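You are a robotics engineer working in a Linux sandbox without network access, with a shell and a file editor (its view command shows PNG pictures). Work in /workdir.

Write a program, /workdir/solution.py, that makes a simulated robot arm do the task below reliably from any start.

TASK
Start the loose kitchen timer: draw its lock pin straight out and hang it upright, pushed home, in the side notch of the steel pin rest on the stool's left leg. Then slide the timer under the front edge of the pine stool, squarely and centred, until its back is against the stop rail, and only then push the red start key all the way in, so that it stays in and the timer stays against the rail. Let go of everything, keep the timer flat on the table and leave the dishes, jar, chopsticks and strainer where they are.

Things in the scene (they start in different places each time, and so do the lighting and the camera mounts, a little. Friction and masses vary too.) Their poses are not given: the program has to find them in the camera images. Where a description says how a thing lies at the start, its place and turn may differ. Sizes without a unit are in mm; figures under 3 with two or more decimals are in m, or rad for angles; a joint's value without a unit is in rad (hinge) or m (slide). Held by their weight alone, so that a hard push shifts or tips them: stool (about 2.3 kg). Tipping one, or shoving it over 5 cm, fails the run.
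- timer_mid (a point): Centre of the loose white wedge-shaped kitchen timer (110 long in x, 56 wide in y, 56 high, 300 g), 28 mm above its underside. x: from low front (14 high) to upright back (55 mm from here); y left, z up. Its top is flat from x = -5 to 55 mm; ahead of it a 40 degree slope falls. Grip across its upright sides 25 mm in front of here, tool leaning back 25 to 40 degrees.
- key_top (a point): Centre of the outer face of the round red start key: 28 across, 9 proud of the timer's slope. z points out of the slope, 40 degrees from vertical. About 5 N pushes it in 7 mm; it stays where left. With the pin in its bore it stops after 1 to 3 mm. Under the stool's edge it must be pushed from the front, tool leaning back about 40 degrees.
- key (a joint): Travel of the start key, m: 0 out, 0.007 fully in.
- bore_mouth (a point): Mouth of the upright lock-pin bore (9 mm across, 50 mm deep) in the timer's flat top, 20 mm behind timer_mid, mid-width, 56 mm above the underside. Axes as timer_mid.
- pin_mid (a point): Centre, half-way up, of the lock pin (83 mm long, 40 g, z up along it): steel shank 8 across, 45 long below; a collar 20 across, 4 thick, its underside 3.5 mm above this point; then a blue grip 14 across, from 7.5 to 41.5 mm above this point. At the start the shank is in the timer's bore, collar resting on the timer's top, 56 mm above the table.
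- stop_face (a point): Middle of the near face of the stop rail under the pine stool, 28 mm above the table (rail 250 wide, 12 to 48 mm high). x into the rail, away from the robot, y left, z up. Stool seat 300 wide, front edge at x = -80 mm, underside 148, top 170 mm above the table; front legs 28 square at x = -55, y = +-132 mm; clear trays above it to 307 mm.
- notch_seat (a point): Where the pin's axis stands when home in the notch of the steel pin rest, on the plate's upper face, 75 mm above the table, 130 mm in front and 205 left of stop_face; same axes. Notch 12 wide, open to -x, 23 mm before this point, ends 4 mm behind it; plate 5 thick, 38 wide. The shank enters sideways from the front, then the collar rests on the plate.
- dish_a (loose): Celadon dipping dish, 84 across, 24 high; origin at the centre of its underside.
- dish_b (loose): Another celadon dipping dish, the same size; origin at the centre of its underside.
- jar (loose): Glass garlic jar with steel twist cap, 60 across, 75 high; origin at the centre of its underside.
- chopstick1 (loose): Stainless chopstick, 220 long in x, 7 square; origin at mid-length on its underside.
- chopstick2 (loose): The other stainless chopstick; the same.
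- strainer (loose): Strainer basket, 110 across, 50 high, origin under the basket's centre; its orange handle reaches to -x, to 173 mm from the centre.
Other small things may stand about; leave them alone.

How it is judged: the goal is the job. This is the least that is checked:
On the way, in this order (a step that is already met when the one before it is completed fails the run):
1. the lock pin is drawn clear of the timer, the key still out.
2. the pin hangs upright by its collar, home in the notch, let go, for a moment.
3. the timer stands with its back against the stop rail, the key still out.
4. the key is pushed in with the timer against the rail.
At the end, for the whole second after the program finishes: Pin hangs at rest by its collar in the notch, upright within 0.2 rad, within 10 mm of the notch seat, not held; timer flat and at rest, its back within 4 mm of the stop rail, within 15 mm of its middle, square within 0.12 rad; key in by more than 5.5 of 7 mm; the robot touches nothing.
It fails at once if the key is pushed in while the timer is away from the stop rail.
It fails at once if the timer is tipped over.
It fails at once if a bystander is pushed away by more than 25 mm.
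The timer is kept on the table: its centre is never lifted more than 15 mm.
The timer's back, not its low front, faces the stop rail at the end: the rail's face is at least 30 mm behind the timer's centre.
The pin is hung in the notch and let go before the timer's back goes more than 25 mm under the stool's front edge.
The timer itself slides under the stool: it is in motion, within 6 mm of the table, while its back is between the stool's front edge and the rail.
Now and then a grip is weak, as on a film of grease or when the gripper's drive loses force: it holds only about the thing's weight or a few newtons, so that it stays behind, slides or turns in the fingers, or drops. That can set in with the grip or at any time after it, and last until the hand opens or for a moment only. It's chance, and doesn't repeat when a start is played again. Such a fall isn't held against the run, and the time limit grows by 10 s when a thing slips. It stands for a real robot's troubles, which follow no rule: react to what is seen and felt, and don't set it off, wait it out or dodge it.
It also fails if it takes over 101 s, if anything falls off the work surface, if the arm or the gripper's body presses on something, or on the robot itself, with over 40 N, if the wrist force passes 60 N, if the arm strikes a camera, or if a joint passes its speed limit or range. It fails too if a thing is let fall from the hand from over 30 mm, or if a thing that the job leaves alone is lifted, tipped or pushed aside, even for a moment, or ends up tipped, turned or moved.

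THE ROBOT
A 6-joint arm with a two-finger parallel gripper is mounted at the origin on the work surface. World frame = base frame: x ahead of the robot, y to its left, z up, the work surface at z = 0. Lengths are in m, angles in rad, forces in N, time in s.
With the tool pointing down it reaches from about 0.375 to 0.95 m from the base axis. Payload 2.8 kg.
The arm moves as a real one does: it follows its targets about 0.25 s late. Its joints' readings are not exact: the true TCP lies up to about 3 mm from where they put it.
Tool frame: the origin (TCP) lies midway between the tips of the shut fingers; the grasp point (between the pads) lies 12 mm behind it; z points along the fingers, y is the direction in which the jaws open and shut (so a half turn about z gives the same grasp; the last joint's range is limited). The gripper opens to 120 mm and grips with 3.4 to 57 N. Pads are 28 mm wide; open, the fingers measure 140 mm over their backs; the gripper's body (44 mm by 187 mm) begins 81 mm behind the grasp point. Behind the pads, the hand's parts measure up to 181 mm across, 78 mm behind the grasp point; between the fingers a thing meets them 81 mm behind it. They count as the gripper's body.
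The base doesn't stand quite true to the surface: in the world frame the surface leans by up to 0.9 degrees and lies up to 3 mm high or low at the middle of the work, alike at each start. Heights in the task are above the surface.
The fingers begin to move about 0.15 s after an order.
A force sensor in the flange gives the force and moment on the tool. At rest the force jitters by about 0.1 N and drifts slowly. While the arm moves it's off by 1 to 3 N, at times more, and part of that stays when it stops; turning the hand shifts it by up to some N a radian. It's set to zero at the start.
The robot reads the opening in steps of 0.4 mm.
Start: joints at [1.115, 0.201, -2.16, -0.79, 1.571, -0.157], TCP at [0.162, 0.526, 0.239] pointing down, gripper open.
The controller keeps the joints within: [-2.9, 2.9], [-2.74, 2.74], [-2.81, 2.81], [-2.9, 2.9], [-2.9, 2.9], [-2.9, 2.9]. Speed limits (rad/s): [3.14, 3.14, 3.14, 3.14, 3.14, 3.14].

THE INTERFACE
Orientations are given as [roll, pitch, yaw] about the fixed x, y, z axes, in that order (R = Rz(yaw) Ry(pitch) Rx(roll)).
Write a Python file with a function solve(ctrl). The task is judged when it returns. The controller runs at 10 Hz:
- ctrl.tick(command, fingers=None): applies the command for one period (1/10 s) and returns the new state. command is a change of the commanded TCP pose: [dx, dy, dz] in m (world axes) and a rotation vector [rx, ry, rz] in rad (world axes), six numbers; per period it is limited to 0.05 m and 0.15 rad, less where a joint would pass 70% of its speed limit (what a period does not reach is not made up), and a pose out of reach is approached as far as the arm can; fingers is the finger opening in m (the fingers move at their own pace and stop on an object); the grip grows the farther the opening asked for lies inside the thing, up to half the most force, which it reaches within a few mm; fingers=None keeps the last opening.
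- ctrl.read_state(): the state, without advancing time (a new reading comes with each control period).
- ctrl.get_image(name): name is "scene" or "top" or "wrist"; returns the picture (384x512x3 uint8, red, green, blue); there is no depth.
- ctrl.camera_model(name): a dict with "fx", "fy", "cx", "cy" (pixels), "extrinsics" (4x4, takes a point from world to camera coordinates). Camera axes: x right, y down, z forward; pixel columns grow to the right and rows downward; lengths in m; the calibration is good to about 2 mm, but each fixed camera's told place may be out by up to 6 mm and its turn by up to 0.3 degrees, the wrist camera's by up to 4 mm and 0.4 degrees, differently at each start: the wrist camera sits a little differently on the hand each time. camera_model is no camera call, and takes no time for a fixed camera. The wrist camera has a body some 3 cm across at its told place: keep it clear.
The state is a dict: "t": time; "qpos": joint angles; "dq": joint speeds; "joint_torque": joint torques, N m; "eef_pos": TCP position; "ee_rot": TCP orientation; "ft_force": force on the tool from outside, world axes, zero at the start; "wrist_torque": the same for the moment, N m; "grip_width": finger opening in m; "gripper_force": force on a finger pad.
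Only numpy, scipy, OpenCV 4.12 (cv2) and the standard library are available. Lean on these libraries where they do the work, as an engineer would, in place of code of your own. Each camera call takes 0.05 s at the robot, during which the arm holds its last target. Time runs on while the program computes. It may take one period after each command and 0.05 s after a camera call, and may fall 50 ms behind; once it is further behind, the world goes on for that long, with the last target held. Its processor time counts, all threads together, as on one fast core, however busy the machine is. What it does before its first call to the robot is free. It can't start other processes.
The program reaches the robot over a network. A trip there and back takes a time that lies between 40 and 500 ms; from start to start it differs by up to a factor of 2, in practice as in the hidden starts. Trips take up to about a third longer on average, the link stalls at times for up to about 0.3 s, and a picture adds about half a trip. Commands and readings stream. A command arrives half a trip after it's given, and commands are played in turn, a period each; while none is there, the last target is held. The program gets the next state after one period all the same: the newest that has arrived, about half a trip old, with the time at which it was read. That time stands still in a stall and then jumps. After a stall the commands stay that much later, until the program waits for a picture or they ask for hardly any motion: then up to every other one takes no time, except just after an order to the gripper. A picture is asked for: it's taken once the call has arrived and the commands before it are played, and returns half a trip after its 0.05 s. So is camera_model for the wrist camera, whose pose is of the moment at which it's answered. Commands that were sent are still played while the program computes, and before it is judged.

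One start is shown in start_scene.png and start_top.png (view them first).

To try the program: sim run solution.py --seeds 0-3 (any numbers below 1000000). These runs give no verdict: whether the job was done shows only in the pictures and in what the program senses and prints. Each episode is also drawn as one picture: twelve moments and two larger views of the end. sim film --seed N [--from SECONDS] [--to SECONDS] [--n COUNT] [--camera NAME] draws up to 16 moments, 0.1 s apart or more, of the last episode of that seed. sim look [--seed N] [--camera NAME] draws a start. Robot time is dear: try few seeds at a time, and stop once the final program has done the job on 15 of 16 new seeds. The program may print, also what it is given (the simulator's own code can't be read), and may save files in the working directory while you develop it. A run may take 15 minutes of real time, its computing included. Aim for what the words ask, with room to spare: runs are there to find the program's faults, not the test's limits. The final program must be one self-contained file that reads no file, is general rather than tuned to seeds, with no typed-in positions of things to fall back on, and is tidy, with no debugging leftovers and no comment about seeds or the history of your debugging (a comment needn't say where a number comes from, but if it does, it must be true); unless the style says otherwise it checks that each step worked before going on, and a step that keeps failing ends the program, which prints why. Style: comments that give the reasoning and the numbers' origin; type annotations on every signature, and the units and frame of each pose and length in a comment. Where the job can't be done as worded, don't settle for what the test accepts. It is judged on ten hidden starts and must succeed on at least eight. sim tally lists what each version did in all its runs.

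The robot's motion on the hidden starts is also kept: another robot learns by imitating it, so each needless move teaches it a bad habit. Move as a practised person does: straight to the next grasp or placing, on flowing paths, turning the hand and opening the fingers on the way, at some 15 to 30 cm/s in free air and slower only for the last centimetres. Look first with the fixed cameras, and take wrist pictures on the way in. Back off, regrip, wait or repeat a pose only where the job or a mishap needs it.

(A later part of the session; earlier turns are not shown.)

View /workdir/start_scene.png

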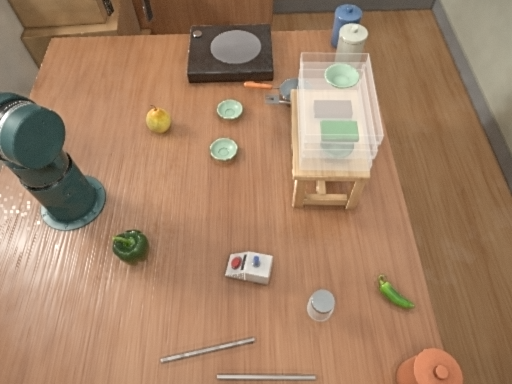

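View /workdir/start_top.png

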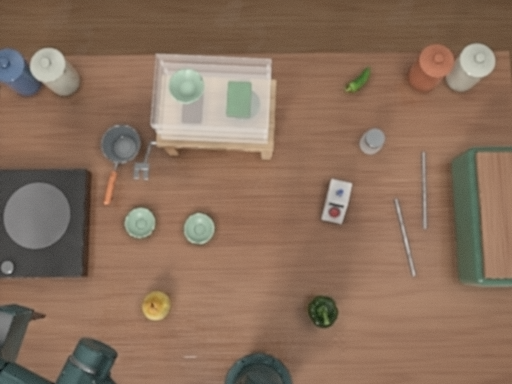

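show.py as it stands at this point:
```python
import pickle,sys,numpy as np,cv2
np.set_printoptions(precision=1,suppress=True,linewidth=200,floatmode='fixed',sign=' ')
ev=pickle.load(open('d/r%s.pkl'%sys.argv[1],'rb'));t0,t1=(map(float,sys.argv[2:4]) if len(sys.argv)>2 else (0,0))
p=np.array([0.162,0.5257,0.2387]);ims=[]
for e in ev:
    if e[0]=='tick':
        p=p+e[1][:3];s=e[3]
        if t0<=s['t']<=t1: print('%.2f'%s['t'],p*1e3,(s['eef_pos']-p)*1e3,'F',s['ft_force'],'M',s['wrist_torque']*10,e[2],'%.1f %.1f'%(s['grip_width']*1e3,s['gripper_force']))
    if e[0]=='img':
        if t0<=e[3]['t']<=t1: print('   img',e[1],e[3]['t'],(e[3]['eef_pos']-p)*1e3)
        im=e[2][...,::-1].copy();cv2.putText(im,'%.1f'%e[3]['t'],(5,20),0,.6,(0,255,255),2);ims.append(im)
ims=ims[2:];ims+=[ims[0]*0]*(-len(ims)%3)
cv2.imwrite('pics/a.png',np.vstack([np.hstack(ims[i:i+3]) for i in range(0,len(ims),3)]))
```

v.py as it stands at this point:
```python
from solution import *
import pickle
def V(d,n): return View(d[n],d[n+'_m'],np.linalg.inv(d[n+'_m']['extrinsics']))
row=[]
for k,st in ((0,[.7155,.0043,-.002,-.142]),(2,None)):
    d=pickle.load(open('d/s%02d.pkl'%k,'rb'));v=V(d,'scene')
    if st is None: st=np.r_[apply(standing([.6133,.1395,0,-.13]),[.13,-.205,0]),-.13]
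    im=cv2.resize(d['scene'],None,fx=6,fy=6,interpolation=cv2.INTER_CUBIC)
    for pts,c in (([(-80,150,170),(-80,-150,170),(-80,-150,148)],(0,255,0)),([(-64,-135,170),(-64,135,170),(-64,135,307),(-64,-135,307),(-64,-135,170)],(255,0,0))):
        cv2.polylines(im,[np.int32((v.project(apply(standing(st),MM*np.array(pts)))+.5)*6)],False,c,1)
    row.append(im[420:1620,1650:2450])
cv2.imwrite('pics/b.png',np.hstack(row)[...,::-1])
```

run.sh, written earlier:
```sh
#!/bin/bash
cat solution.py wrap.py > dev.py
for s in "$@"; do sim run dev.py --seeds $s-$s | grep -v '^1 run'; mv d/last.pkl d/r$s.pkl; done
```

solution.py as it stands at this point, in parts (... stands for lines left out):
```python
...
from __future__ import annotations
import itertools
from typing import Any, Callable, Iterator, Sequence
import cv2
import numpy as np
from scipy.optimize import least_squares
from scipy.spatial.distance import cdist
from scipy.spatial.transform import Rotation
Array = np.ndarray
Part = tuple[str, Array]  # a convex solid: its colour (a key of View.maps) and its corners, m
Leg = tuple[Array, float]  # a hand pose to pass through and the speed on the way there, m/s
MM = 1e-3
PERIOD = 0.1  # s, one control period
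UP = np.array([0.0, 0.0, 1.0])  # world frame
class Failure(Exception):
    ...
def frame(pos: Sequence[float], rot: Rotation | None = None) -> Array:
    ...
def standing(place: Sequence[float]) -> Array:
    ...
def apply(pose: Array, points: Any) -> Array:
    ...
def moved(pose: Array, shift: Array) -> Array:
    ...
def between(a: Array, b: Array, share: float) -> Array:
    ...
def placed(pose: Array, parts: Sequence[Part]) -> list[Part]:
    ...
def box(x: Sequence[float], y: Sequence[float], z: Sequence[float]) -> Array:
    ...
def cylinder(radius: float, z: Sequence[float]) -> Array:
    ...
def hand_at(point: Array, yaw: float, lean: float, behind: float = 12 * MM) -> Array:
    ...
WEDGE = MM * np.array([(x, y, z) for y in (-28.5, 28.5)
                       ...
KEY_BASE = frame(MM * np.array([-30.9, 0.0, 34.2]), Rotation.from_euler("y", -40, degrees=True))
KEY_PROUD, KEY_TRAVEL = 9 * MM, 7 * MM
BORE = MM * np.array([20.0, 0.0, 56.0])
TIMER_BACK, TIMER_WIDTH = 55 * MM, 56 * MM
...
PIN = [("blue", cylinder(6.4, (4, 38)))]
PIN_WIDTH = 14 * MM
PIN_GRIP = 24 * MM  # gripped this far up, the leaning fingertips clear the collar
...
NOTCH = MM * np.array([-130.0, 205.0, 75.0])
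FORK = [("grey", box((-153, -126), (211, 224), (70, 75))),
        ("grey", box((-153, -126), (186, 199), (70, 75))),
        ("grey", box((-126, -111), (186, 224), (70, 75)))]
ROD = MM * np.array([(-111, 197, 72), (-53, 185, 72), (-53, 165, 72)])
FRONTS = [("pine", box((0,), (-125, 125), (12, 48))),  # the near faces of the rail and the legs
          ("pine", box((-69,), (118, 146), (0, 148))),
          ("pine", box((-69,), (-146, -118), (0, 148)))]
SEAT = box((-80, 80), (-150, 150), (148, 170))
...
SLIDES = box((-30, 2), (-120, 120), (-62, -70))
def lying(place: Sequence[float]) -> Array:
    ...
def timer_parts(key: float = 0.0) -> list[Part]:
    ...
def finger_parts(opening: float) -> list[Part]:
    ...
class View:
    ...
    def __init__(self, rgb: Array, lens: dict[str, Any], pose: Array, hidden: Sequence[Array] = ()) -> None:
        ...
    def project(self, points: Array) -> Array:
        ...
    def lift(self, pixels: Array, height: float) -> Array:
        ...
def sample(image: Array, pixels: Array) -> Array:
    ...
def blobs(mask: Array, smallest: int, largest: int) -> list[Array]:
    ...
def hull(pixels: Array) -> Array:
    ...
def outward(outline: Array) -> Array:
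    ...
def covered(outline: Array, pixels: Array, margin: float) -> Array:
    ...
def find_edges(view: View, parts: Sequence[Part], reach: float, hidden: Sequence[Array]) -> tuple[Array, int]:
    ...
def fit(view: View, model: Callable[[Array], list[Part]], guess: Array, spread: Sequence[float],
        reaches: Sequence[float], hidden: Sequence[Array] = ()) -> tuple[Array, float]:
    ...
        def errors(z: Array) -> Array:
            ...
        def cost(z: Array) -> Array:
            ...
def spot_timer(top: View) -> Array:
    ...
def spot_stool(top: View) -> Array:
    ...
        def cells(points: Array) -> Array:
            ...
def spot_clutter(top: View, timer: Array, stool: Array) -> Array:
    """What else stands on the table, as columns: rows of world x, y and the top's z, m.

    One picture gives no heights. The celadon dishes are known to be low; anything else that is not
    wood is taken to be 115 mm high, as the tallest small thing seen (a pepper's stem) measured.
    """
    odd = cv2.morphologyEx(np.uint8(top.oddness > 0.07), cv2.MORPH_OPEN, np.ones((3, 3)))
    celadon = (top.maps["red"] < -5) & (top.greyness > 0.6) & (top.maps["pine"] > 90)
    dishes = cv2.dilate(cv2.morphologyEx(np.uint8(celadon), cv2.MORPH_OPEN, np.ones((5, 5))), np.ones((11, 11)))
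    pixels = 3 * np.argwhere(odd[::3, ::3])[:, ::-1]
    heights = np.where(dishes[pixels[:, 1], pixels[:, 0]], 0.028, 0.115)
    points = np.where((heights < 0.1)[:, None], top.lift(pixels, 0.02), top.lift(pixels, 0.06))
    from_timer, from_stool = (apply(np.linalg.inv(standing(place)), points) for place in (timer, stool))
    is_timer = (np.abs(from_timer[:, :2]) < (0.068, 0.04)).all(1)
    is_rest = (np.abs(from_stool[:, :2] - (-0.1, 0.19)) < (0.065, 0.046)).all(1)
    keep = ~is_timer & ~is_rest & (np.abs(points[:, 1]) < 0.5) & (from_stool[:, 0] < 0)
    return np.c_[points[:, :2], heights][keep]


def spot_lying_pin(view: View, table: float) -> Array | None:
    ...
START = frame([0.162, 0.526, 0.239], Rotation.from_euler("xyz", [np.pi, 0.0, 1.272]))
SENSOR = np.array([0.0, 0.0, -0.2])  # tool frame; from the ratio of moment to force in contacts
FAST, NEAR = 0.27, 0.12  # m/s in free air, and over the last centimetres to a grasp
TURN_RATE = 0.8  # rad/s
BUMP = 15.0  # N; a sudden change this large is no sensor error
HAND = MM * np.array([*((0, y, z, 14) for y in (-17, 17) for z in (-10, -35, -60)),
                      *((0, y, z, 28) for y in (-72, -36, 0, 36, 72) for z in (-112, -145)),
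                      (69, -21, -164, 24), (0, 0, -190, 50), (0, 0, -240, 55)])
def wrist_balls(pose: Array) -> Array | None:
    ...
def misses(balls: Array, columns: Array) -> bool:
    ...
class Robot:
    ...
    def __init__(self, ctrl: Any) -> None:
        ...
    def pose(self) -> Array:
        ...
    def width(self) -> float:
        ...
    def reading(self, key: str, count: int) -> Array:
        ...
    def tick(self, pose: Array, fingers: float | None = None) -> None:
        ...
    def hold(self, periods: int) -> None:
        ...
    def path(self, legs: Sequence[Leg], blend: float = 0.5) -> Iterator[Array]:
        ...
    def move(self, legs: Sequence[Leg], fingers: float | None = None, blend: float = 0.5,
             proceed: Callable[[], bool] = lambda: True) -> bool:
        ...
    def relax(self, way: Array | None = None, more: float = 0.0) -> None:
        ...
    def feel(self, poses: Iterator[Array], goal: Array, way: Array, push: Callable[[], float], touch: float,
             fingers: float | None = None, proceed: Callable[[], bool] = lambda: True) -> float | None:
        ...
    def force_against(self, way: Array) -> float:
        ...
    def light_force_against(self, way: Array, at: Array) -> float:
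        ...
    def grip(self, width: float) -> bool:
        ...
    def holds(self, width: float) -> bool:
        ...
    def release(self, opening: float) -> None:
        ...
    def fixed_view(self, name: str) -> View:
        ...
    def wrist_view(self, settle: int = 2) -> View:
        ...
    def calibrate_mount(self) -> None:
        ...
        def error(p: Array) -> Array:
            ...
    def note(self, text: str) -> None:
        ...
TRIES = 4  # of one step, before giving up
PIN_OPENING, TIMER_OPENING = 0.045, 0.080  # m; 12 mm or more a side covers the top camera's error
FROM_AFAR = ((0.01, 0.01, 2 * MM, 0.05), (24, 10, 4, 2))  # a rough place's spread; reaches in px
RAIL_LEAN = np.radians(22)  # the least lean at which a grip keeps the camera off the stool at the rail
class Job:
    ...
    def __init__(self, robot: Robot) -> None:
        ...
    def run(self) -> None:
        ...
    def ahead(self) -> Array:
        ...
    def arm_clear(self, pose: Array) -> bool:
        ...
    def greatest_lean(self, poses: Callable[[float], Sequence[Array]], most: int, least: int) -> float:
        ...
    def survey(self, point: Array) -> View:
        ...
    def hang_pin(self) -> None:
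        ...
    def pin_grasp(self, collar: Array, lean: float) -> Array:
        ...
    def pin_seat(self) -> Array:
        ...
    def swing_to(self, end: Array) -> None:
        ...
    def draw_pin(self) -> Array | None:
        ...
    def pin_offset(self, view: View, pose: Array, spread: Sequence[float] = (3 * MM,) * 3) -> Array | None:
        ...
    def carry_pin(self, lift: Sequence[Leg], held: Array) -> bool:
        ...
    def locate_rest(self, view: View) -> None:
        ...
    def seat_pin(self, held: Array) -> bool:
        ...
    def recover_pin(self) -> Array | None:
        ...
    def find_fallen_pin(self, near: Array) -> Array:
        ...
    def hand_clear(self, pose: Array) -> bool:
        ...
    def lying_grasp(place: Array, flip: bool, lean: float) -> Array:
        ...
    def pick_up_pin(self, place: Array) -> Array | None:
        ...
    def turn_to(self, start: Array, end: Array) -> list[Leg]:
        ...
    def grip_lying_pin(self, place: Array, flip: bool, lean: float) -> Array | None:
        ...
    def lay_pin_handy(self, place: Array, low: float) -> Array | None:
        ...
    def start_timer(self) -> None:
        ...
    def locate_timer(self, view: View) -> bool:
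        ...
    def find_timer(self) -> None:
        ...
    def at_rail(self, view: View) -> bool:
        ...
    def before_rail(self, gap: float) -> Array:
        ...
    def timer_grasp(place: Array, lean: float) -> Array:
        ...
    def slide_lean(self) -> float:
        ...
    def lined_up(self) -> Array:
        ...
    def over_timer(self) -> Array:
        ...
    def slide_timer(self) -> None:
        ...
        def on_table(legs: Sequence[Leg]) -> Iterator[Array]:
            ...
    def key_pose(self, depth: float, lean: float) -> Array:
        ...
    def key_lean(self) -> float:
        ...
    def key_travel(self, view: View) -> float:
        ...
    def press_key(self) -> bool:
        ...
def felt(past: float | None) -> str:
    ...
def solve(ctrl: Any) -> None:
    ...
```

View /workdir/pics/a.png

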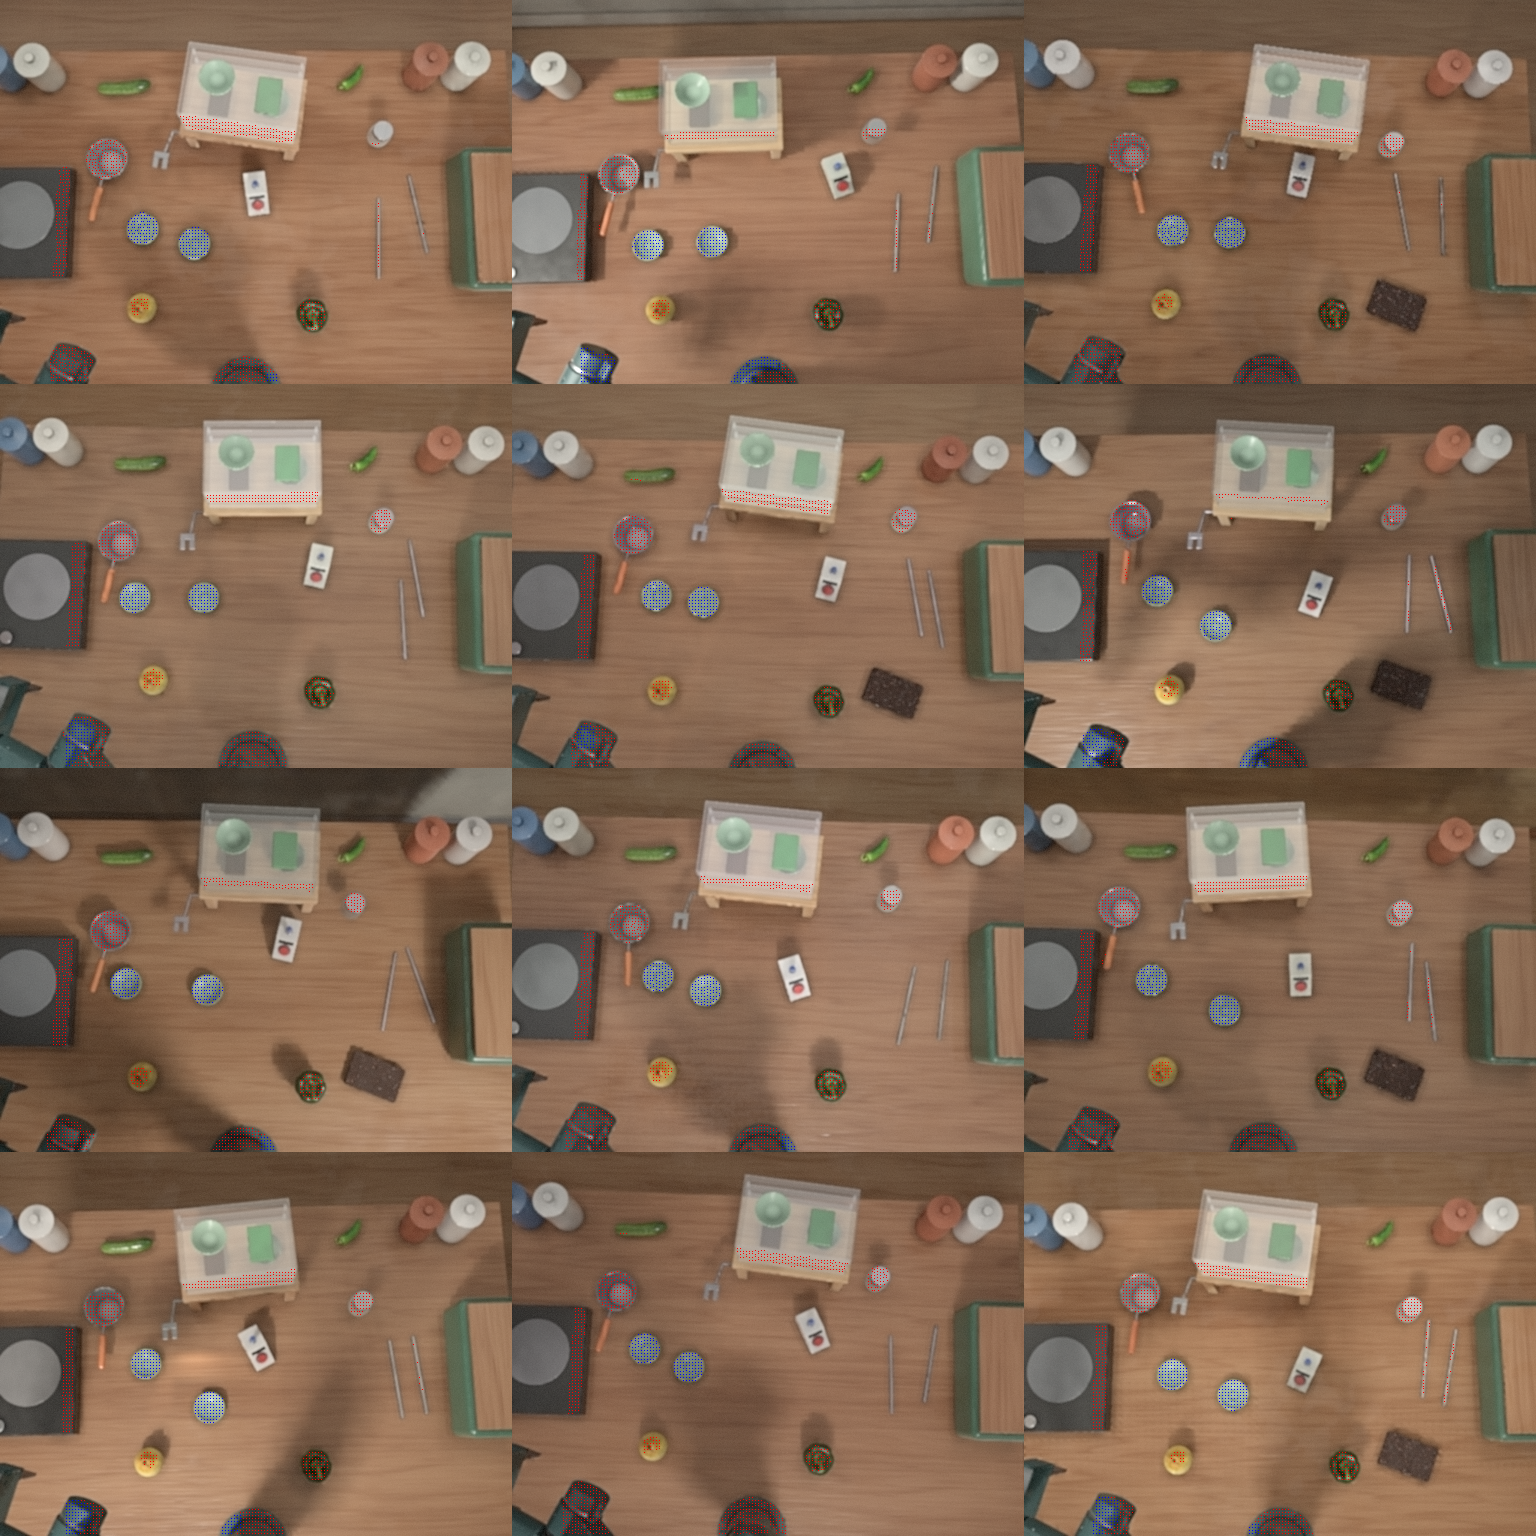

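```bash
cd /workdir; sed -i 's/top.oddness > 0.07/top.oddness > 0.055/' solution.py; ./run.sh 1 3 4 10
```

```text
seed 1: ran (31.53 s, 0.24 s of it while the program computed)
  peaks (forces smoothed over 0.04 s; joint_speed as a share of its limit): {'wrist_N': 16.15, 'joint_speed': 0.26}
  printed:
      0.0 s  wrist camera is off by [1.3 2.8 0.7] mm (match 0.68)
      5.4 s  timer at [ 0.5799 -0.217  -0.0012  0.3298] (match 0.89)
      5.4 s  pin shows [ 1.2 -0.1 -3. ] mm from where expected (match 0.85)
     10.9 s  notch at [ 0.5752  0.2925 -0.0025  0.0047] (match 0.85)
     10.9 s  pin shows [ 1.  -0.3 -1. ] mm from where expected (match 0.45)
     13.3 s  notch's end felt at -0.4 mm
     14.7 s  plate felt at +0.0 mm
     15.5 s  pin shows [-0.8 -1.3 -0.2] mm from where expected (match 0.62)
     18.9 s  timer at [ 0.5809 -0.218  -0.0015  0.3209] (match 0.88)
     25.0 s  slid at a lean of 24 degrees; rail felt at -0.8 mm
     26.8 s  timer at [ 0.6518  0.0881 -0.0035  0.0068] (match 0.83)
     26.8 s  timer's back 0.9 mm from the rail, 2.5 mm off centre, 0.001 rad off square (match 0.62)
     26.8 s  key shows 2.3 mm in
     28.8 s  key's stop felt at +6.0 mm
     30.1 s  timer at [ 0.6553  0.0882 -0.0036  0.0041] (match 0.74)
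     30.1 s  timer's back -0.4 mm from the rail, 2.8 mm off centre, -0.002 rad off square (match 0.68)
     30.1 s  key shows 7.1 mm in
     30.1 s  done
seed 1 drawn, picture: /workdir/pics/film_19_1.png
seed 3: ran (51.19 s, 0.28 s of it while the program computed)
  peaks (forces smoothed over 0.04 s; joint_speed as a share of its limit): {'wrist_N': 15.05, 'joint_speed': 0.27}
  printed:
      0.0 s  wrist camera is off by [-0.5  0.2  2.2] mm (match 0.68)
      5.0 s  timer at [ 0.5466 -0.1671 -0.0016 -0.1898] (match 0.95)
      5.0 s  pin shows [ 0.3 -0.1 -1.1] mm from where expected (match 0.60)
      7.7 s  the pin is not where it should be; looking for it
      9.8 s  timer at [ 0.5465 -0.1672 -0.0018 -0.1894] (match 0.95)
      9.8 s  pin shows [ 0.4 -0.4 -0.6] mm from where expected (match 0.57)
     14.7 s  notch at [ 0.6018  0.1911 -0.002   0.022 ] (match 0.99)
     14.7 s  pin shows [ 1.  -0.1 -0.9] mm from where expected (match 0.40)
     17.0 s  notch's end felt at -0.2 mm
     18.6 s  plate felt at +1.1 mm
     19.3 s  pin shows [-0.5 -0.9 -0.3] mm from where expected (match 0.60)
     22.1 s  timer at [ 0.5471 -0.1687 -0.0017 -0.1924] (match 0.88)
     27.0 s  slid at a lean of 22 degrees; rail felt at -0.2 mm
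     28.8 s  timer at [ 0.6829 -0.0133 -0.004   0.0212] (match 0.86)
     28.8 s  timer's back 0.3 mm from the rail, 1.4 mm off centre, -0.000 rad off square (match 0.58)
     28.8 s  key shows -0.4 mm in
     30.6 s  key's stop felt at +5.0 mm
     31.9 s  timer at [ 0.6866 -0.0129 -0.0038  0.0244] (match 0.85)
     31.9 s  timer's back -1.1 mm from the rail, 1.2 mm off centre, 0.001 rad off square (match 0.64)
     31.9 s  key shows 4.4 mm in
     33.7 s  key's stop felt at +3.9 mm
     35.0 s  timer at [ 0.6885 -0.0129 -0.0038  0.0259] (match 0.86)
     35.0 s  timer's back -0.8 mm from the rail, 0.8 mm off centre, 0.002 rad off square (match 0.69)
     35.0 s  key shows 4.6 mm in
     36.8 s  key's stop felt at +4.1 mm
     38.1 s  timer at [ 0.6907 -0.0129 -0.0038  0.0262] (match 0.84)
     38.1 s  timer's back -1.0 mm from the rail, 1.1 mm off centre, 0.002 rad off square (match 0.67)
     38.1 s  key shows 4.3 mm in
     39.8 s  key's stop felt at +3.9 mm
     41.1 s  timer at [ 0.6928 -0.0129 -0.004   0.0264] (match 0.85)
     41.1 s  timer's back -1.0 mm from the rail, 0.9 mm off centre, 0.001 rad off square (match 0.66)
     41.1 s  key shows 4.6 mm in
     42.8 s  key's stop felt at +3.8 mm
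     44.1 s  timer at [ 0.695  -0.013  -0.0038  0.027 ] (match 0.83)
     44.1 s  timer's back -1.0 mm from the rail, 0.9 mm off centre, 0.002 rad off square (match 0.71)
     44.1 s  key shows 4.3 mm in
     45.8 s  key's stop felt at +3.9 mm
     47.2 s  timer at [ 0.6969 -0.013  -0.0039  0.0272] (match 0.85)
     47.2 s  timer's back -0.9 mm from the rail, 1.0 mm off centre, 0.001 rad off square (match 0.63)
     47.2 s  key shows 4.7 mm in
     48.9 s  key's stop felt at +4.0 mm
    Giving up: the timer will not stay against the rail with its key in.
seed 3 drawn, picture: /workdir/pics/film_20_3.png
seed 4: ran (47.13 s, 0.19 s of it while the program computed)
  peaks (forces smoothed over 0.04 s; joint_speed as a share of its limit): {'wrist_N': 15.24, 'joint_speed': 0.27}
  printed:
      0.0 s  wrist camera is off by [-1.1  0.2 -2. ] mm (match 0.63)
      5.1 s  timer at [ 0.5351 -0.179  -0.002  -0.244 ] (match 0.90)
      5.1 s  pin shows [ 0.5  0.1 -1.5] mm from where expected (match 0.60)
     10.0 s  notch at [ 0.6559  0.1822 -0.0039 -0.1298] (match 0.98)
     10.0 s  pin shows [ 0.9 -0.2 -1. ] mm from where expected (match 0.45)
     12.3 s  notch's end felt at -0.5 mm
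     13.8 s  plate felt at +0.4 mm
     14.6 s  pin shows [-0.8 -1.2 -0.2] mm from where expected (match 0.57)
     17.4 s  timer at [ 0.5354 -0.18   -0.0018 -0.2468] (match 0.88)
     22.5 s  slid at a lean of 22 degrees; rail felt at -0.2 mm
     24.4 s  timer at [ 0.7057 -0.0322 -0.0047 -0.1277] (match 0.84)
     24.4 s  timer's back -0.2 mm from the rail, 3.1 mm off centre, -0.001 rad off square (match 0.58)
     24.4 s  key shows -0.3 mm in
     26.0 s  key's stop felt at +4.2 mm
     27.4 s  timer at [ 0.7095 -0.0325 -0.0043 -0.1266] (match 0.82)
     27.4 s  timer's back -2.1 mm from the rail, 2.3 mm off centre, -0.001 rad off square (match 0.56)
     27.4 s  key shows 4.3 mm in
     29.1 s  key's stop felt at +3.7 mm
     30.4 s  timer at [ 0.712  -0.0327 -0.0044 -0.1262] (match 0.84)
     30.4 s  timer's back -2.1 mm from the rail, 2.2 mm off centre, -0.001 rad off square (match 0.58)
     30.4 s  key shows 4.4 mm in
     32.1 s  key's stop felt at +3.7 mm
     33.4 s  timer at [ 0.7144 -0.0331 -0.0045 -0.1261] (match 0.86)
     33.4 s  timer's back -1.9 mm from the rail, 2.2 mm off centre, -0.001 rad off square (match 0.54)
     33.4 s  key shows 5.0 mm in
     35.3 s  key's stop felt at +3.9 mm
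     36.7 s  timer at [ 0.7188 -0.0335 -0.0046 -0.1269] (match 0.80)
     36.7 s  timer's back -2.0 mm from the rail, 2.9 mm off centre, -0.002 rad off square (match 0.54)
     36.7 s  key shows 3.8 mm in
     38.5 s  key's stop felt at +3.6 mm
     39.9 s  timer at [ 0.7226 -0.0337 -0.0044 -0.1253] (match 0.79)
     39.9 s  timer's back -2.7 mm from the rail, 2.2 mm off centre, -0.000 rad off square (match 0.61)
     39.9 s  key shows 2.8 mm in
     41.7 s  key's stop felt at +3.7 mm
     43.1 s  timer at [ 0.7257 -0.0341 -0.0045 -0.127 ] (match 0.82)
     43.1 s  timer's back -2.1 mm from the rail, 2.5 mm off centre, -0.004 rad off square (match 0.55)
     43.1 s  key shows 4.0 mm in
     44.8 s  key's stop felt at +3.6 mm
    Giving up: the timer will not stay against the rail with its key in.
seed 4 drawn, picture: /workdir/pics/film_21_4.png
seed 10: ran (47.73 s, 0.4 s of it while the program computed)
  peaks (forces smoothed over 0.04 s; joint_speed as a share of its limit): {'wrist_N': 14.09, 'joint_speed': 0.39}
  printed:
      0.0 s  wrist camera is off by [ 1.8  2.4 -1.7] mm (match 0.62)
      5.2 s  timer at [ 0.5526 -0.1523 -0.0013  0.4611] (match 0.90)
      5.2 s  pin shows [ 0.7  0.  -2.5] mm from where expected (match 0.97)
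     10.0 s  notch at [ 0.6487  0.1288 -0.0017 -0.1094] (match 0.99)
     10.0 s  pin shows [ 0.3 -0.1  0.1] mm from where expected (match 0.45)
     12.3 s  notch's end felt at -0.4 mm
     13.8 s  plate felt at +0.3 mm
     14.8 s  pin shows [-0.8 -0.8 -0.4] mm from where expected (match 0.57)
     17.4 s  timer at [ 0.5528 -0.153  -0.0019  0.4533] (match 0.88)
     22.4 s  slid at a lean of 24 degrees; rail felt at -0.3 mm
     24.4 s  timer at [ 0.703  -0.0838 -0.0039 -0.1037] (match 0.91)
     24.4 s  timer's back 0.4 mm from the rail, 0.2 mm off centre, 0.005 rad off square (match 0.71)
     24.4 s  key shows -0.3 mm in
     26.2 s  key's stop felt at +5.0 mm
     27.6 s  timer at [ 0.7072 -0.0839 -0.0035 -0.1056] (match 0.91)
     27.6 s  timer's back -1.5 mm from the rail, 0.1 mm off centre, -0.001 rad off square (match 0.59)
     27.6 s  key shows 3.6 mm in
     29.4 s  key's stop felt at +4.4 mm
     30.8 s  timer at [ 0.7098 -0.0843 -0.0036 -0.1042] (match 0.83)
     30.8 s  timer's back -1.3 mm from the rail, 0.3 mm off centre, 0.002 rad off square (match 0.66)
     30.8 s  key shows 4.4 mm in
     32.6 s  key's stop felt at +4.6 mm
     34.0 s  timer at [ 0.7126 -0.0846 -0.0034 -0.1048] (match 0.86)
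     34.0 s  timer's back -1.4 mm from the rail, 0.4 mm off centre, 0.001 rad off square (match 0.64)
     34.0 s  key shows 4.1 mm in
     35.8 s  key's stop felt at +4.6 mm
     37.2 s  timer at [ 0.7151 -0.0849 -0.0037 -0.1042] (match 0.88)
     37.2 s  timer's back -1.0 mm from the rail, 0.3 mm off centre, 0.001 rad off square (match 0.68)
     37.2 s  key shows 4.8 mm in
     39.0 s  key's stop felt at +4.6 mm
     40.3 s  timer at [ 0.7179 -0.0852 -0.0038 -0.103 ] (match 0.88)
     40.3 s  timer's back -1.2 mm from the rail, 0.4 mm off centre, 0.003 rad off square (match 0.66)
     40.3 s  key shows 4.6 mm in
     42.2 s  key's stop felt at +4.6 mm
     43.5 s  timer at [ 0.7206 -0.0856 -0.0038 -0.1034] (match 0.87)
     43.5 s  timer's back -1.0 mm from the rail, 0.4 mm off centre, 0.001 rad off square (match 0.67)
     43.5 s  key shows 4.9 mm in
     45.4 s  key's stop felt at +4.7 mm
    Giving up: the timer will not stay against the rail with its key in.
seed 10 drawn, picture: /workdir/pics/film_22_10.png
```

```bash
cd /workdir; python3 show.py 3 5.5 8 | cut -c1-130; python3 show.py 3 29.6 34.2 | cut -c1-130; python3 show.py 4 25.2 26.8 | cut -c1-130
cat > replay.py <<'E'
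import pickle,numpy as np,solution as S
from solution import *
def views(seed):
    ev=pickle.load(open('d/r%s.pkl'%seed,'rb'));cams={e[1]:e[2] for e in ev if e[0]=='cam'}
    r=Robot.__new__(Robot);r.states=[ev[0][1]];r.lens=cams['wrist'];r.mount=np.linalg.inv(r.lens['extrinsics']@r.pose);r.note=lambda t:None
    out=[];first=True
    for k,e in enumerate(ev):
        if e[0]=='tick': r.states.append(e[3])
        if e[0]=='img' and e[1]=='wrist':
            class C:
                def get_image(s,n): return e[2]
                def read_state(s): return e[3]
            r.ctrl=C()
            if first: r.calibrate_mount();first=False;continue
            v=r.wrist_view(0);v.rgb=e[2];v.t=e[3]['t'];v.hand=r.pose;out.append(v)
    return out
def draw(view,parts,f=3):
    im=cv2.resize(view.rgb,None,fx=f,fy=f,interpolation=cv2.INTER_CUBIC)
    for _,p in parts:
        u=view.project(p);cv2.polylines(im,[np.int32(((u[hull(u)]+.5)*f-.5)*16)],True,(0,255,0),1,cv2.LINE_AA,4)
    return im[...,::-1]
E
cat > v.py <<'E'
from replay import *
rows=[]
for seed,k,pl in ((3,5,[.6829,-.0133,-.004,.0212]),(4,4,[.7057,-.0322,-.0047,-.1277]),(10,4,[.703,-.0838,-.0039,-.1037])):
    V=views(seed);row=[]
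    for v in V[k:k+3]:
        p,m=fit(v,lambda p:placed(standing(p),timer_parts()),np.array(pl),*FROM_AFAR)
        row.append(draw(v,placed(standing(p),timer_parts()),4)[150:1150,900:1400])
    rows.append(np.hstack(row))
cv2.imwrite('pics/a.png',np.vstack(rows[:2]))
E
python3 v.py
```

View /workdir/pics/a.png

```text
5.53 [ 551.3 -174.3   82.3] [-22.1  -5.4  15.5] F [-0.0 -1.2  0.5] M [-0.3  4.3 -0.1] None 44.9 0.0
5.62 [ 560.7 -172.8   75.8] [-27.2  -7.0  20.0] F [-0.1 -1.4  0.5] M [-0.2  4.2 -0.1] None 44.9 0.0
5.72 [ 567.8 -171.6   70.8] [-27.3  -7.0  21.1] F [-0.4 -1.0  1.7] M [-0.4  4.1 -0.2] None 44.9 0.0
5.82 [ 571.4 -171.0   68.3] [-22.9  -5.3  16.9] F [ 0.2 -1.6  0.4] M [-0.5  4.1 -0.2] None 44.9 0.0
5.92 [ 572.2 -170.9   67.8] [-15.6  -3.3  11.2] F [-0.7 -1.2  0.3] M [-0.4  4.1 -0.1] None 44.9 0.0
6.00 [ 572.2 -170.9   67.7] [-10.0  -1.9   7.0] F [-0.5 -1.3  0.2] M [-0.3  3.9 -0.2] None 44.9 0.0
6.11 [ 572.2 -170.9   67.7] [-5.0 -0.8  3.2] F [ 0.1 -1.4  0.8] M [-0.4  4.0 -0.3] 0.007 44.9 0.0
6.22 [ 572.2 -170.9   67.7] [-2.2 -0.3  1.3] F [-0.3 -1.6  0.5] M [-0.4  4.0 -0.2] 0.007 44.9 0.0
6.31 [ 572.2 -170.9   67.7] [-1.3 -0.2  0.7] F [-0.0 -1.4  0.8] M [-0.5  4.1 -0.2] 0.007 43.1 0.0
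6.42 [ 572.2 -170.9   67.7] [-0.6 -0.2  0.3] F [-0.0 -1.4  0.5] M [-0.3  4.1 -0.1] 0.007 18.5 0.0
6.52 [ 572.2 -170.9   67.7] [-0.3 -0.1  0.2] F [-0.8 -1.2  1.4] M [ 0.1  4.4  0.1] 0.007 13.4 28.5
6.61 [ 572.2 -170.9   67.7] [-0.2 -0.0  0.2] F [-1.2 -0.9  1.9] M [ 0.3  5.0  0.2] 0.007 13.4 28.5
6.71 [ 572.2 -170.9   67.8] [-0.1  0.0  0.0] F [-0.3 -0.8  1.0] M [ 0.8  4.1  0.3] None 13.8 2.5
6.82 [ 572.2 -170.9   68.6] [-0.1  0.0 -1.1] F [-0.2 -1.1  0.9] M [ 0.4  4.0  0.2] None 13.8 1.7
6.92 [ 572.2 -170.9   71.1] [-0.2 -0.0 -3.7] F [-0.2 -1.0  0.6] M [ 0.4  4.1  0.1] None 13.8 1.6
7.02 [ 572.2 -170.9   75.4] [-0.2  0.0 -8.0] F [-0.3 -1.0  1.0] M [ 0.4  3.9  0.2] None 13.8 1.6
7.12 [ 572.2 -170.9   81.4] [ -0.4   0.0 -14.6] F [-0.0 -1.4  0.8] M [-0.2  3.8 -0.2] None 13.8 1.6
7.22 [ 572.2 -170.9   89.9] [ -0.4  -0.0 -22.9] F [-0.2 -1.4 -0.9] M [-0.0  5.0  0.1] None 13.8 1.6
7.32 [ 572.2 -170.9  100.8] [  1.0  -0.5 -28.3] F [-0.3 -0.3 -0.1] M [ 1.9  4.4  0.9] None 14.1 1.6
7.42 [ 572.2 -170.9  112.7] [  0.6  -0.4 -34.0] F [-0.1 -0.6 -0.4] M [ 1.0  4.4  0.5] None 14.1 1.6
7.51 [ 572.2 -170.9  124.7] [  0.4  -0.5 -38.6] F [ 0.4 -1.2 -0.6] M [ 0.2  4.5  0.0] None 13.8 1.6
7.61 [ 572.2 -170.3  136.4] [  0.4  -1.2 -41.5] F [-0.4 -1.3  0.0] M [-0.2  4.8 -0.1] None 13.0 1.3
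7.72 [ 571.6 -164.8  145.4] [  1.0  -6.6 -39.8] F [-0.1 -1.9 -0.0] M [-0.4  4.2 -0.2] None 7.6 0.0
7.80 [ 571.6 -164.8  145.4] [  1.0  -6.6 -30.7] F [-0.1 -2.4  0.3] M [-0.3  4.1 -0.3] 0.045 7.2 0.0
7.92 [ 571.6 -164.8  145.4] [  0.9  -5.9 -17.5] F [-0.2 -1.8  0.6] M [-0.6  4.1 -0.3] 0.045 6.9 0.0
29.62 [643.5 -14.4  40.1] [-16.9  -2.5  21.6] F [-0.2 -1.4  0.7] M [-0.4  5.0 -0.3] 0.0 0.4 0.0
29.73 [645.1 -14.4  38.1] [-12.7  -1.8  15.7] F [-0.3 -1.4  0.6] M [-0.4  5.1 -0.4] 0.0 0.4 0.0
29.82 [646.3 -14.3  36.7] [-9.6 -1.1 11.4] F [ 0.1 -1.2  0.4] M [-0.1  5.0 -0.2] 0.0 0.4 0.0
29.93 [647.4 -14.3  35.4] [-6.6 -0.5  7.5] F [ 0.5 -1.5  0.9] M [-0.2  5.1 -0.2] 0.0 0.4 0.0
30.02 [648.6 -14.3  34.0] [-5.5 -0.3  6.2] F [-0.2 -1.3  1.2] M [-0.2  5.0 -0.2] 0.0 0.4 0.0
30.12 [649.6 -14.3  32.7] [-4.9 -0.3  5.8] F [-4.8 -1.9  3.9] M [-0.4  8.8 -0.3] 0.0 0.4 2.2
30.23 [650.5 -14.2  31.7] [-4.3 -0.3  4.9] F [-4.0 -2.0  3.4] M [-0.7  7.9 -0.5] 0.0 0.4 2.2
30.32 [651.0 -14.2  31.0] [-3.4 -0.3  3.9] F [-3.8 -2.1  3.1] M [-0.9  7.8 -0.7] 0.0 0.4 2.2
30.43 [651.4 -14.2  30.6] [-2.6 -0.3  2.9] F [-3.8 -2.3  3.4] M [-1.0  7.7 -0.8] 0.0 0.4 2.2
30.52 [651.7 -14.2  30.2] [-2.2 -0.3  3.1] F [-10.8  -2.1   9.0] M [-0.8 10.3 -0.6] 0.0 0.4 6.6
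30.62 [648.9 -14.3  33.5] [ 1.5 -0.2 -0.2] F [-11.0  -2.0  10.4] M [-0.7  9.5 -0.4] None 0.4 7.1
30.73 [648.8 -14.3  33.7] [ 2.3 -0.1 -0.4] F [-11.1  -1.9  11.3] M [-0.7  8.2 -0.5] None 0.4 7.5
30.82 [647.3 -14.3  35.5] [ 3.9 -0.1 -2.2] F [-10.2  -1.8  10.8] M [-0.6  7.3 -0.5] None 0.4 7.0
30.89 [642.5 -14.4  41.2] [ 8.7  0.0 -8.0] F [-10.1  -1.8  10.7] M [-0.6  7.6 -0.4] None 0.4 7.0
31.02 [634.4 -14.6  50.9] [ 16.8   0.2 -17.6] F [-4.3 -2.2  9.3] M [-1.5 -0.3 -1.4] None 0.4 4.6
31.12 [625.3 -14.8  61.7] [ 22.9   1.2 -30.4] F [ 0.2 -1.6 -0.1] M [-0.3  5.5 -0.3] 0.08 0.4 0.0
31.23 [618.2 -14.9  70.1] [ 23.8   2.5 -35.2] F [ 0.2 -1.7 -0.2] M [-0.5  5.1 -0.5] 0.08 0.4 0.0
31.33 [614.8 -15.0  74.2] [ 20.9   3.2 -28.9] F [ 0.8 -1.1  0.1] M [ 0.0  4.9  0.0] 0.08 5.1 0.0
31.43 [614.1 -15.0  75.1] [ 15.4   2.4 -20.9] F [ 0.2 -1.6  0.8] M [-0.2  5.1 -0.3] 0.08 26.8 0.0
31.52 [614.0 -15.0  75.1] [  9.2   2.0 -12.5] F [ 0.1 -0.4  0.3] M [-0.2  5.1 -0.1] 0.08 55.0 0.0
31.62 [614.0 -15.0  75.1] [ 4.9  1.2 -6.5] F [ 0.1 -1.4  0.6] M [-0.3  5.1 -0.3] None 76.0 0.0
31.73 [614.0 -15.0  75.1] [ 2.3  0.5 -3.1] F [ 0.0 -1.7  0.5] M [-0.4  5.1 -0.2] None 79.6 0.0
   img wrist 31.9333 [ 0.4  0.0 -1.0]
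32.09 [614.1 -15.0  75.0] [-0.0 -0.1 -0.4] F [ 0.2 -1.5  0.2] M [-0.3  5.1 -0.2] 0.0 80.0 0.0
32.18 [615.2 -15.0  73.9] [-1.2 -0.1  0.8] F [ 0.2 -1.2  0.1] M [-0.3  5.0 -0.2] 0.0 80.0 0.0
32.29 [618.7 -14.9  70.3] [-4.7 -0.2  4.5] F [ 0.0 -1.2  0.2] M [-0.2  5.1 -0.3] 0.0 73.8 0.0
32.39 [624.5 -14.8  64.2] [-10.5  -0.3  10.6] F [ 0.1 -1.4  0.1] M [-0.2  5.1 -0.2] 0.0 48.9 0.0
32.50 [631.3 -14.6  57.0] [-16.9  -0.6  17.9] F [-0.7 -1.5 -0.2] M [-0.1  5.9 -0.1] 0.0 18.5 0.0
32.59 [638.0 -14.4  50.0] [-18.9  -1.8  25.6] F [-0.1 -2.0  1.6] M [-0.3  4.5 -0.3] 0.0 2.9 0.0
32.69 [643.6 -14.3  44.1] [-19.7  -3.0  24.7] F [ 0.5 -1.5  1.1] M [-0.3  5.2 -0.3] 0.0 0.4 0.0
32.79 [647.0 -14.2  40.4] [-17.6  -2.6  20.8] F [-0.3 -0.9  1.2] M [-0.1  5.1 -0.1] 0.0 0.4 0.0
32.90 [648.7 -14.2  38.4] [-13.1  -1.8  14.7] F [ 0.2 -1.8  0.7] M [-0.2  5.0 -0.2] 0.0 0.4 0.0
32.98 [649.9 -14.1  37.0] [-10.1  -1.1  11.1] F [-0.1 -1.8  0.2] M [-0.3  5.0 -0.2] 0.0 0.4 0.0
33.09 [651.1 -14.1  35.6] [-7.1 -0.5  7.6] F [-0.2 -1.4  1.0] M [-0.3  4.9 -0.2] 0.0 0.4 0.0
33.19 [652.2 -14.1  34.3] [-5.6 -0.3  6.0] F [-0.5 -1.8  0.2] M [-0.3  5.1 -0.2] 0.0 0.4 0.0
33.30 [653.3 -14.0  33.0] [-4.6 -0.2  5.0] F [ 0.0 -1.4  0.8] M [-0.2  5.0 -0.2] 0.0 0.4 0.0
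33.39 [654.2 -14.0  31.9] [-4.1 -0.1  4.5] F [-0.2 -1.7  0.8] M [-0.3  5.1 -0.4] 0.0 0.4 0.0
33.49 [654.7 -14.0  31.3] [-3.3 -0.1  3.6] F [-0.5 -1.6  0.7] M [-0.2  5.1 -0.2] 0.0 0.4 0.0
33.60 [655.1 -14.0  30.8] [-2.9 -0.1  3.2] F [-11.6  -1.4   7.9] M [  0.2  13.5   0.4] 0.0 0.4 6.5
33.69 [652.0 -14.1  34.5] [ 1.2 -0.1 -0.5] F [-10.6  -0.9   9.2] M [ 0.1  9.9  0.1] None 0.4 6.7
33.80 [651.9 -14.1  34.7] [ 2.3 -0.1 -0.7] F [-10.4  -1.4  10.4] M [ 0.1  8.3  0.0] None 0.4 7.1
33.89 [650.4 -14.1  36.5] [ 3.8 -0.0 -2.5] F [-9.9 -1.4  9.8] M [ 0.0  7.6 -0.1] None 0.4 6.6
33.99 [645.5 -14.2  42.2] [ 8.7  0.1 -8.2] F [-9.8 -1.3  9.8] M [ 0.1  7.7  0.0] None 0.4 6.6
34.09 [637.4 -14.4  51.9] [ 16.6   0.3 -17.9] F [-0.9 -2.1  7.7] M [-1.0 -3.5 -1.1] None 0.4 3.0
34.19 [628.4 -14.7  62.6] [ 22.0   1.3 -30.7] F [ 0.6 -1.8 -0.2] M [-0.1  5.4 -0.1] 0.08 0.4 0.0
25.24 [668.2 -27.7  37.5] [-12.3   1.6  15.4] F [-0.1  4.5 -1.4] M [ 2.0  5.3  0.4] 0.0 0.4 0.0
25.34 [669.4 -27.8  36.1] [-8.9  0.9 10.7] F [ 0.2  4.2 -2.2] M [ 1.9  5.3  0.4] 0.0 0.4 0.0
25.45 [670.5 -28.0  34.7] [-6.4  0.4  7.3] F [-0.2  4.5 -2.0] M [ 2.0  5.2  0.4] 0.0 0.4 0.0
25.53 [671.7 -28.1  33.4] [-5.5  0.1  6.2] F [-0.0  3.7 -1.9] M [ 1.9  5.3  0.3] 0.0 0.4 0.0
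25.64 [672.8 -28.3  32.1] [-4.8 -0.1  5.6] F [-4.0  4.8  0.8] M [ 2.1  8.6  0.1] 0.0 0.4 2.2
25.75 [673.6 -28.4  31.0] [-4.0 -0.2  4.6] F [-4.1  4.6  1.1] M [ 2.1  8.0  0.3] 0.0 0.4 2.2
25.84 [674.1 -28.5  30.4] [-3.4 -0.3  3.7] F [-4.0  4.8  0.9] M [ 2.7  7.9  0.7] 0.0 0.4 2.2
25.94 [674.5 -28.5  30.0] [-2.8 -0.4  3.1] F [-9.1  5.9  5.1] M [  3.2  11.3   0.8] 0.0 0.4 5.2
26.03 [671.6 -28.1  33.5] [ 1.3 -1.0 -0.4] F [-8.6  5.9  6.1] M [ 3.2  9.1  1.1] None 0.4 5.7
26.15 [671.4 -28.1  33.6] [ 2.5 -1.2 -0.6] F [-8.7  6.0  7.5] M [ 3.0  7.3  1.1] None 0.4 6.3
26.24 [669.9 -27.9  35.4] [ 4.0 -1.4 -2.4] F [-7.7  5.7  6.7] M [ 2.6  6.5  0.8] None 0.4 5.7
26.34 [665.2 -27.3  41.2] [ 8.8 -2.0 -8.2] F [-7.8  5.8  6.7] M [ 2.6  6.7  0.7] None 0.4 5.8
26.44 [657.1 -26.3  50.9] [ 16.8  -3.0 -17.9] F [-1.9  4.7  5.1] M [ 1.5 -1.1  0.7] None 0.4 3.4
26.54 [648.1 -25.1  61.6] [ 22.4  -3.8 -30.7] F [ 0.3  4.1 -2.7] M [ 2.1  5.6  0.5] 0.08 0.4 0.0
26.65 [641.4 -24.2  69.8] [ 23.3  -3.5 -34.6] F [ 0.7  4.0 -2.6] M [ 2.0  5.3  0.3] 0.08 0.4 0.0
26.74 [638.1 -23.8  73.6] [ 20.9  -2.8 -29.0] F [ 0.7  4.4 -2.1] M [ 2.1  5.1  0.5] 0.08 3.6 0.0
```

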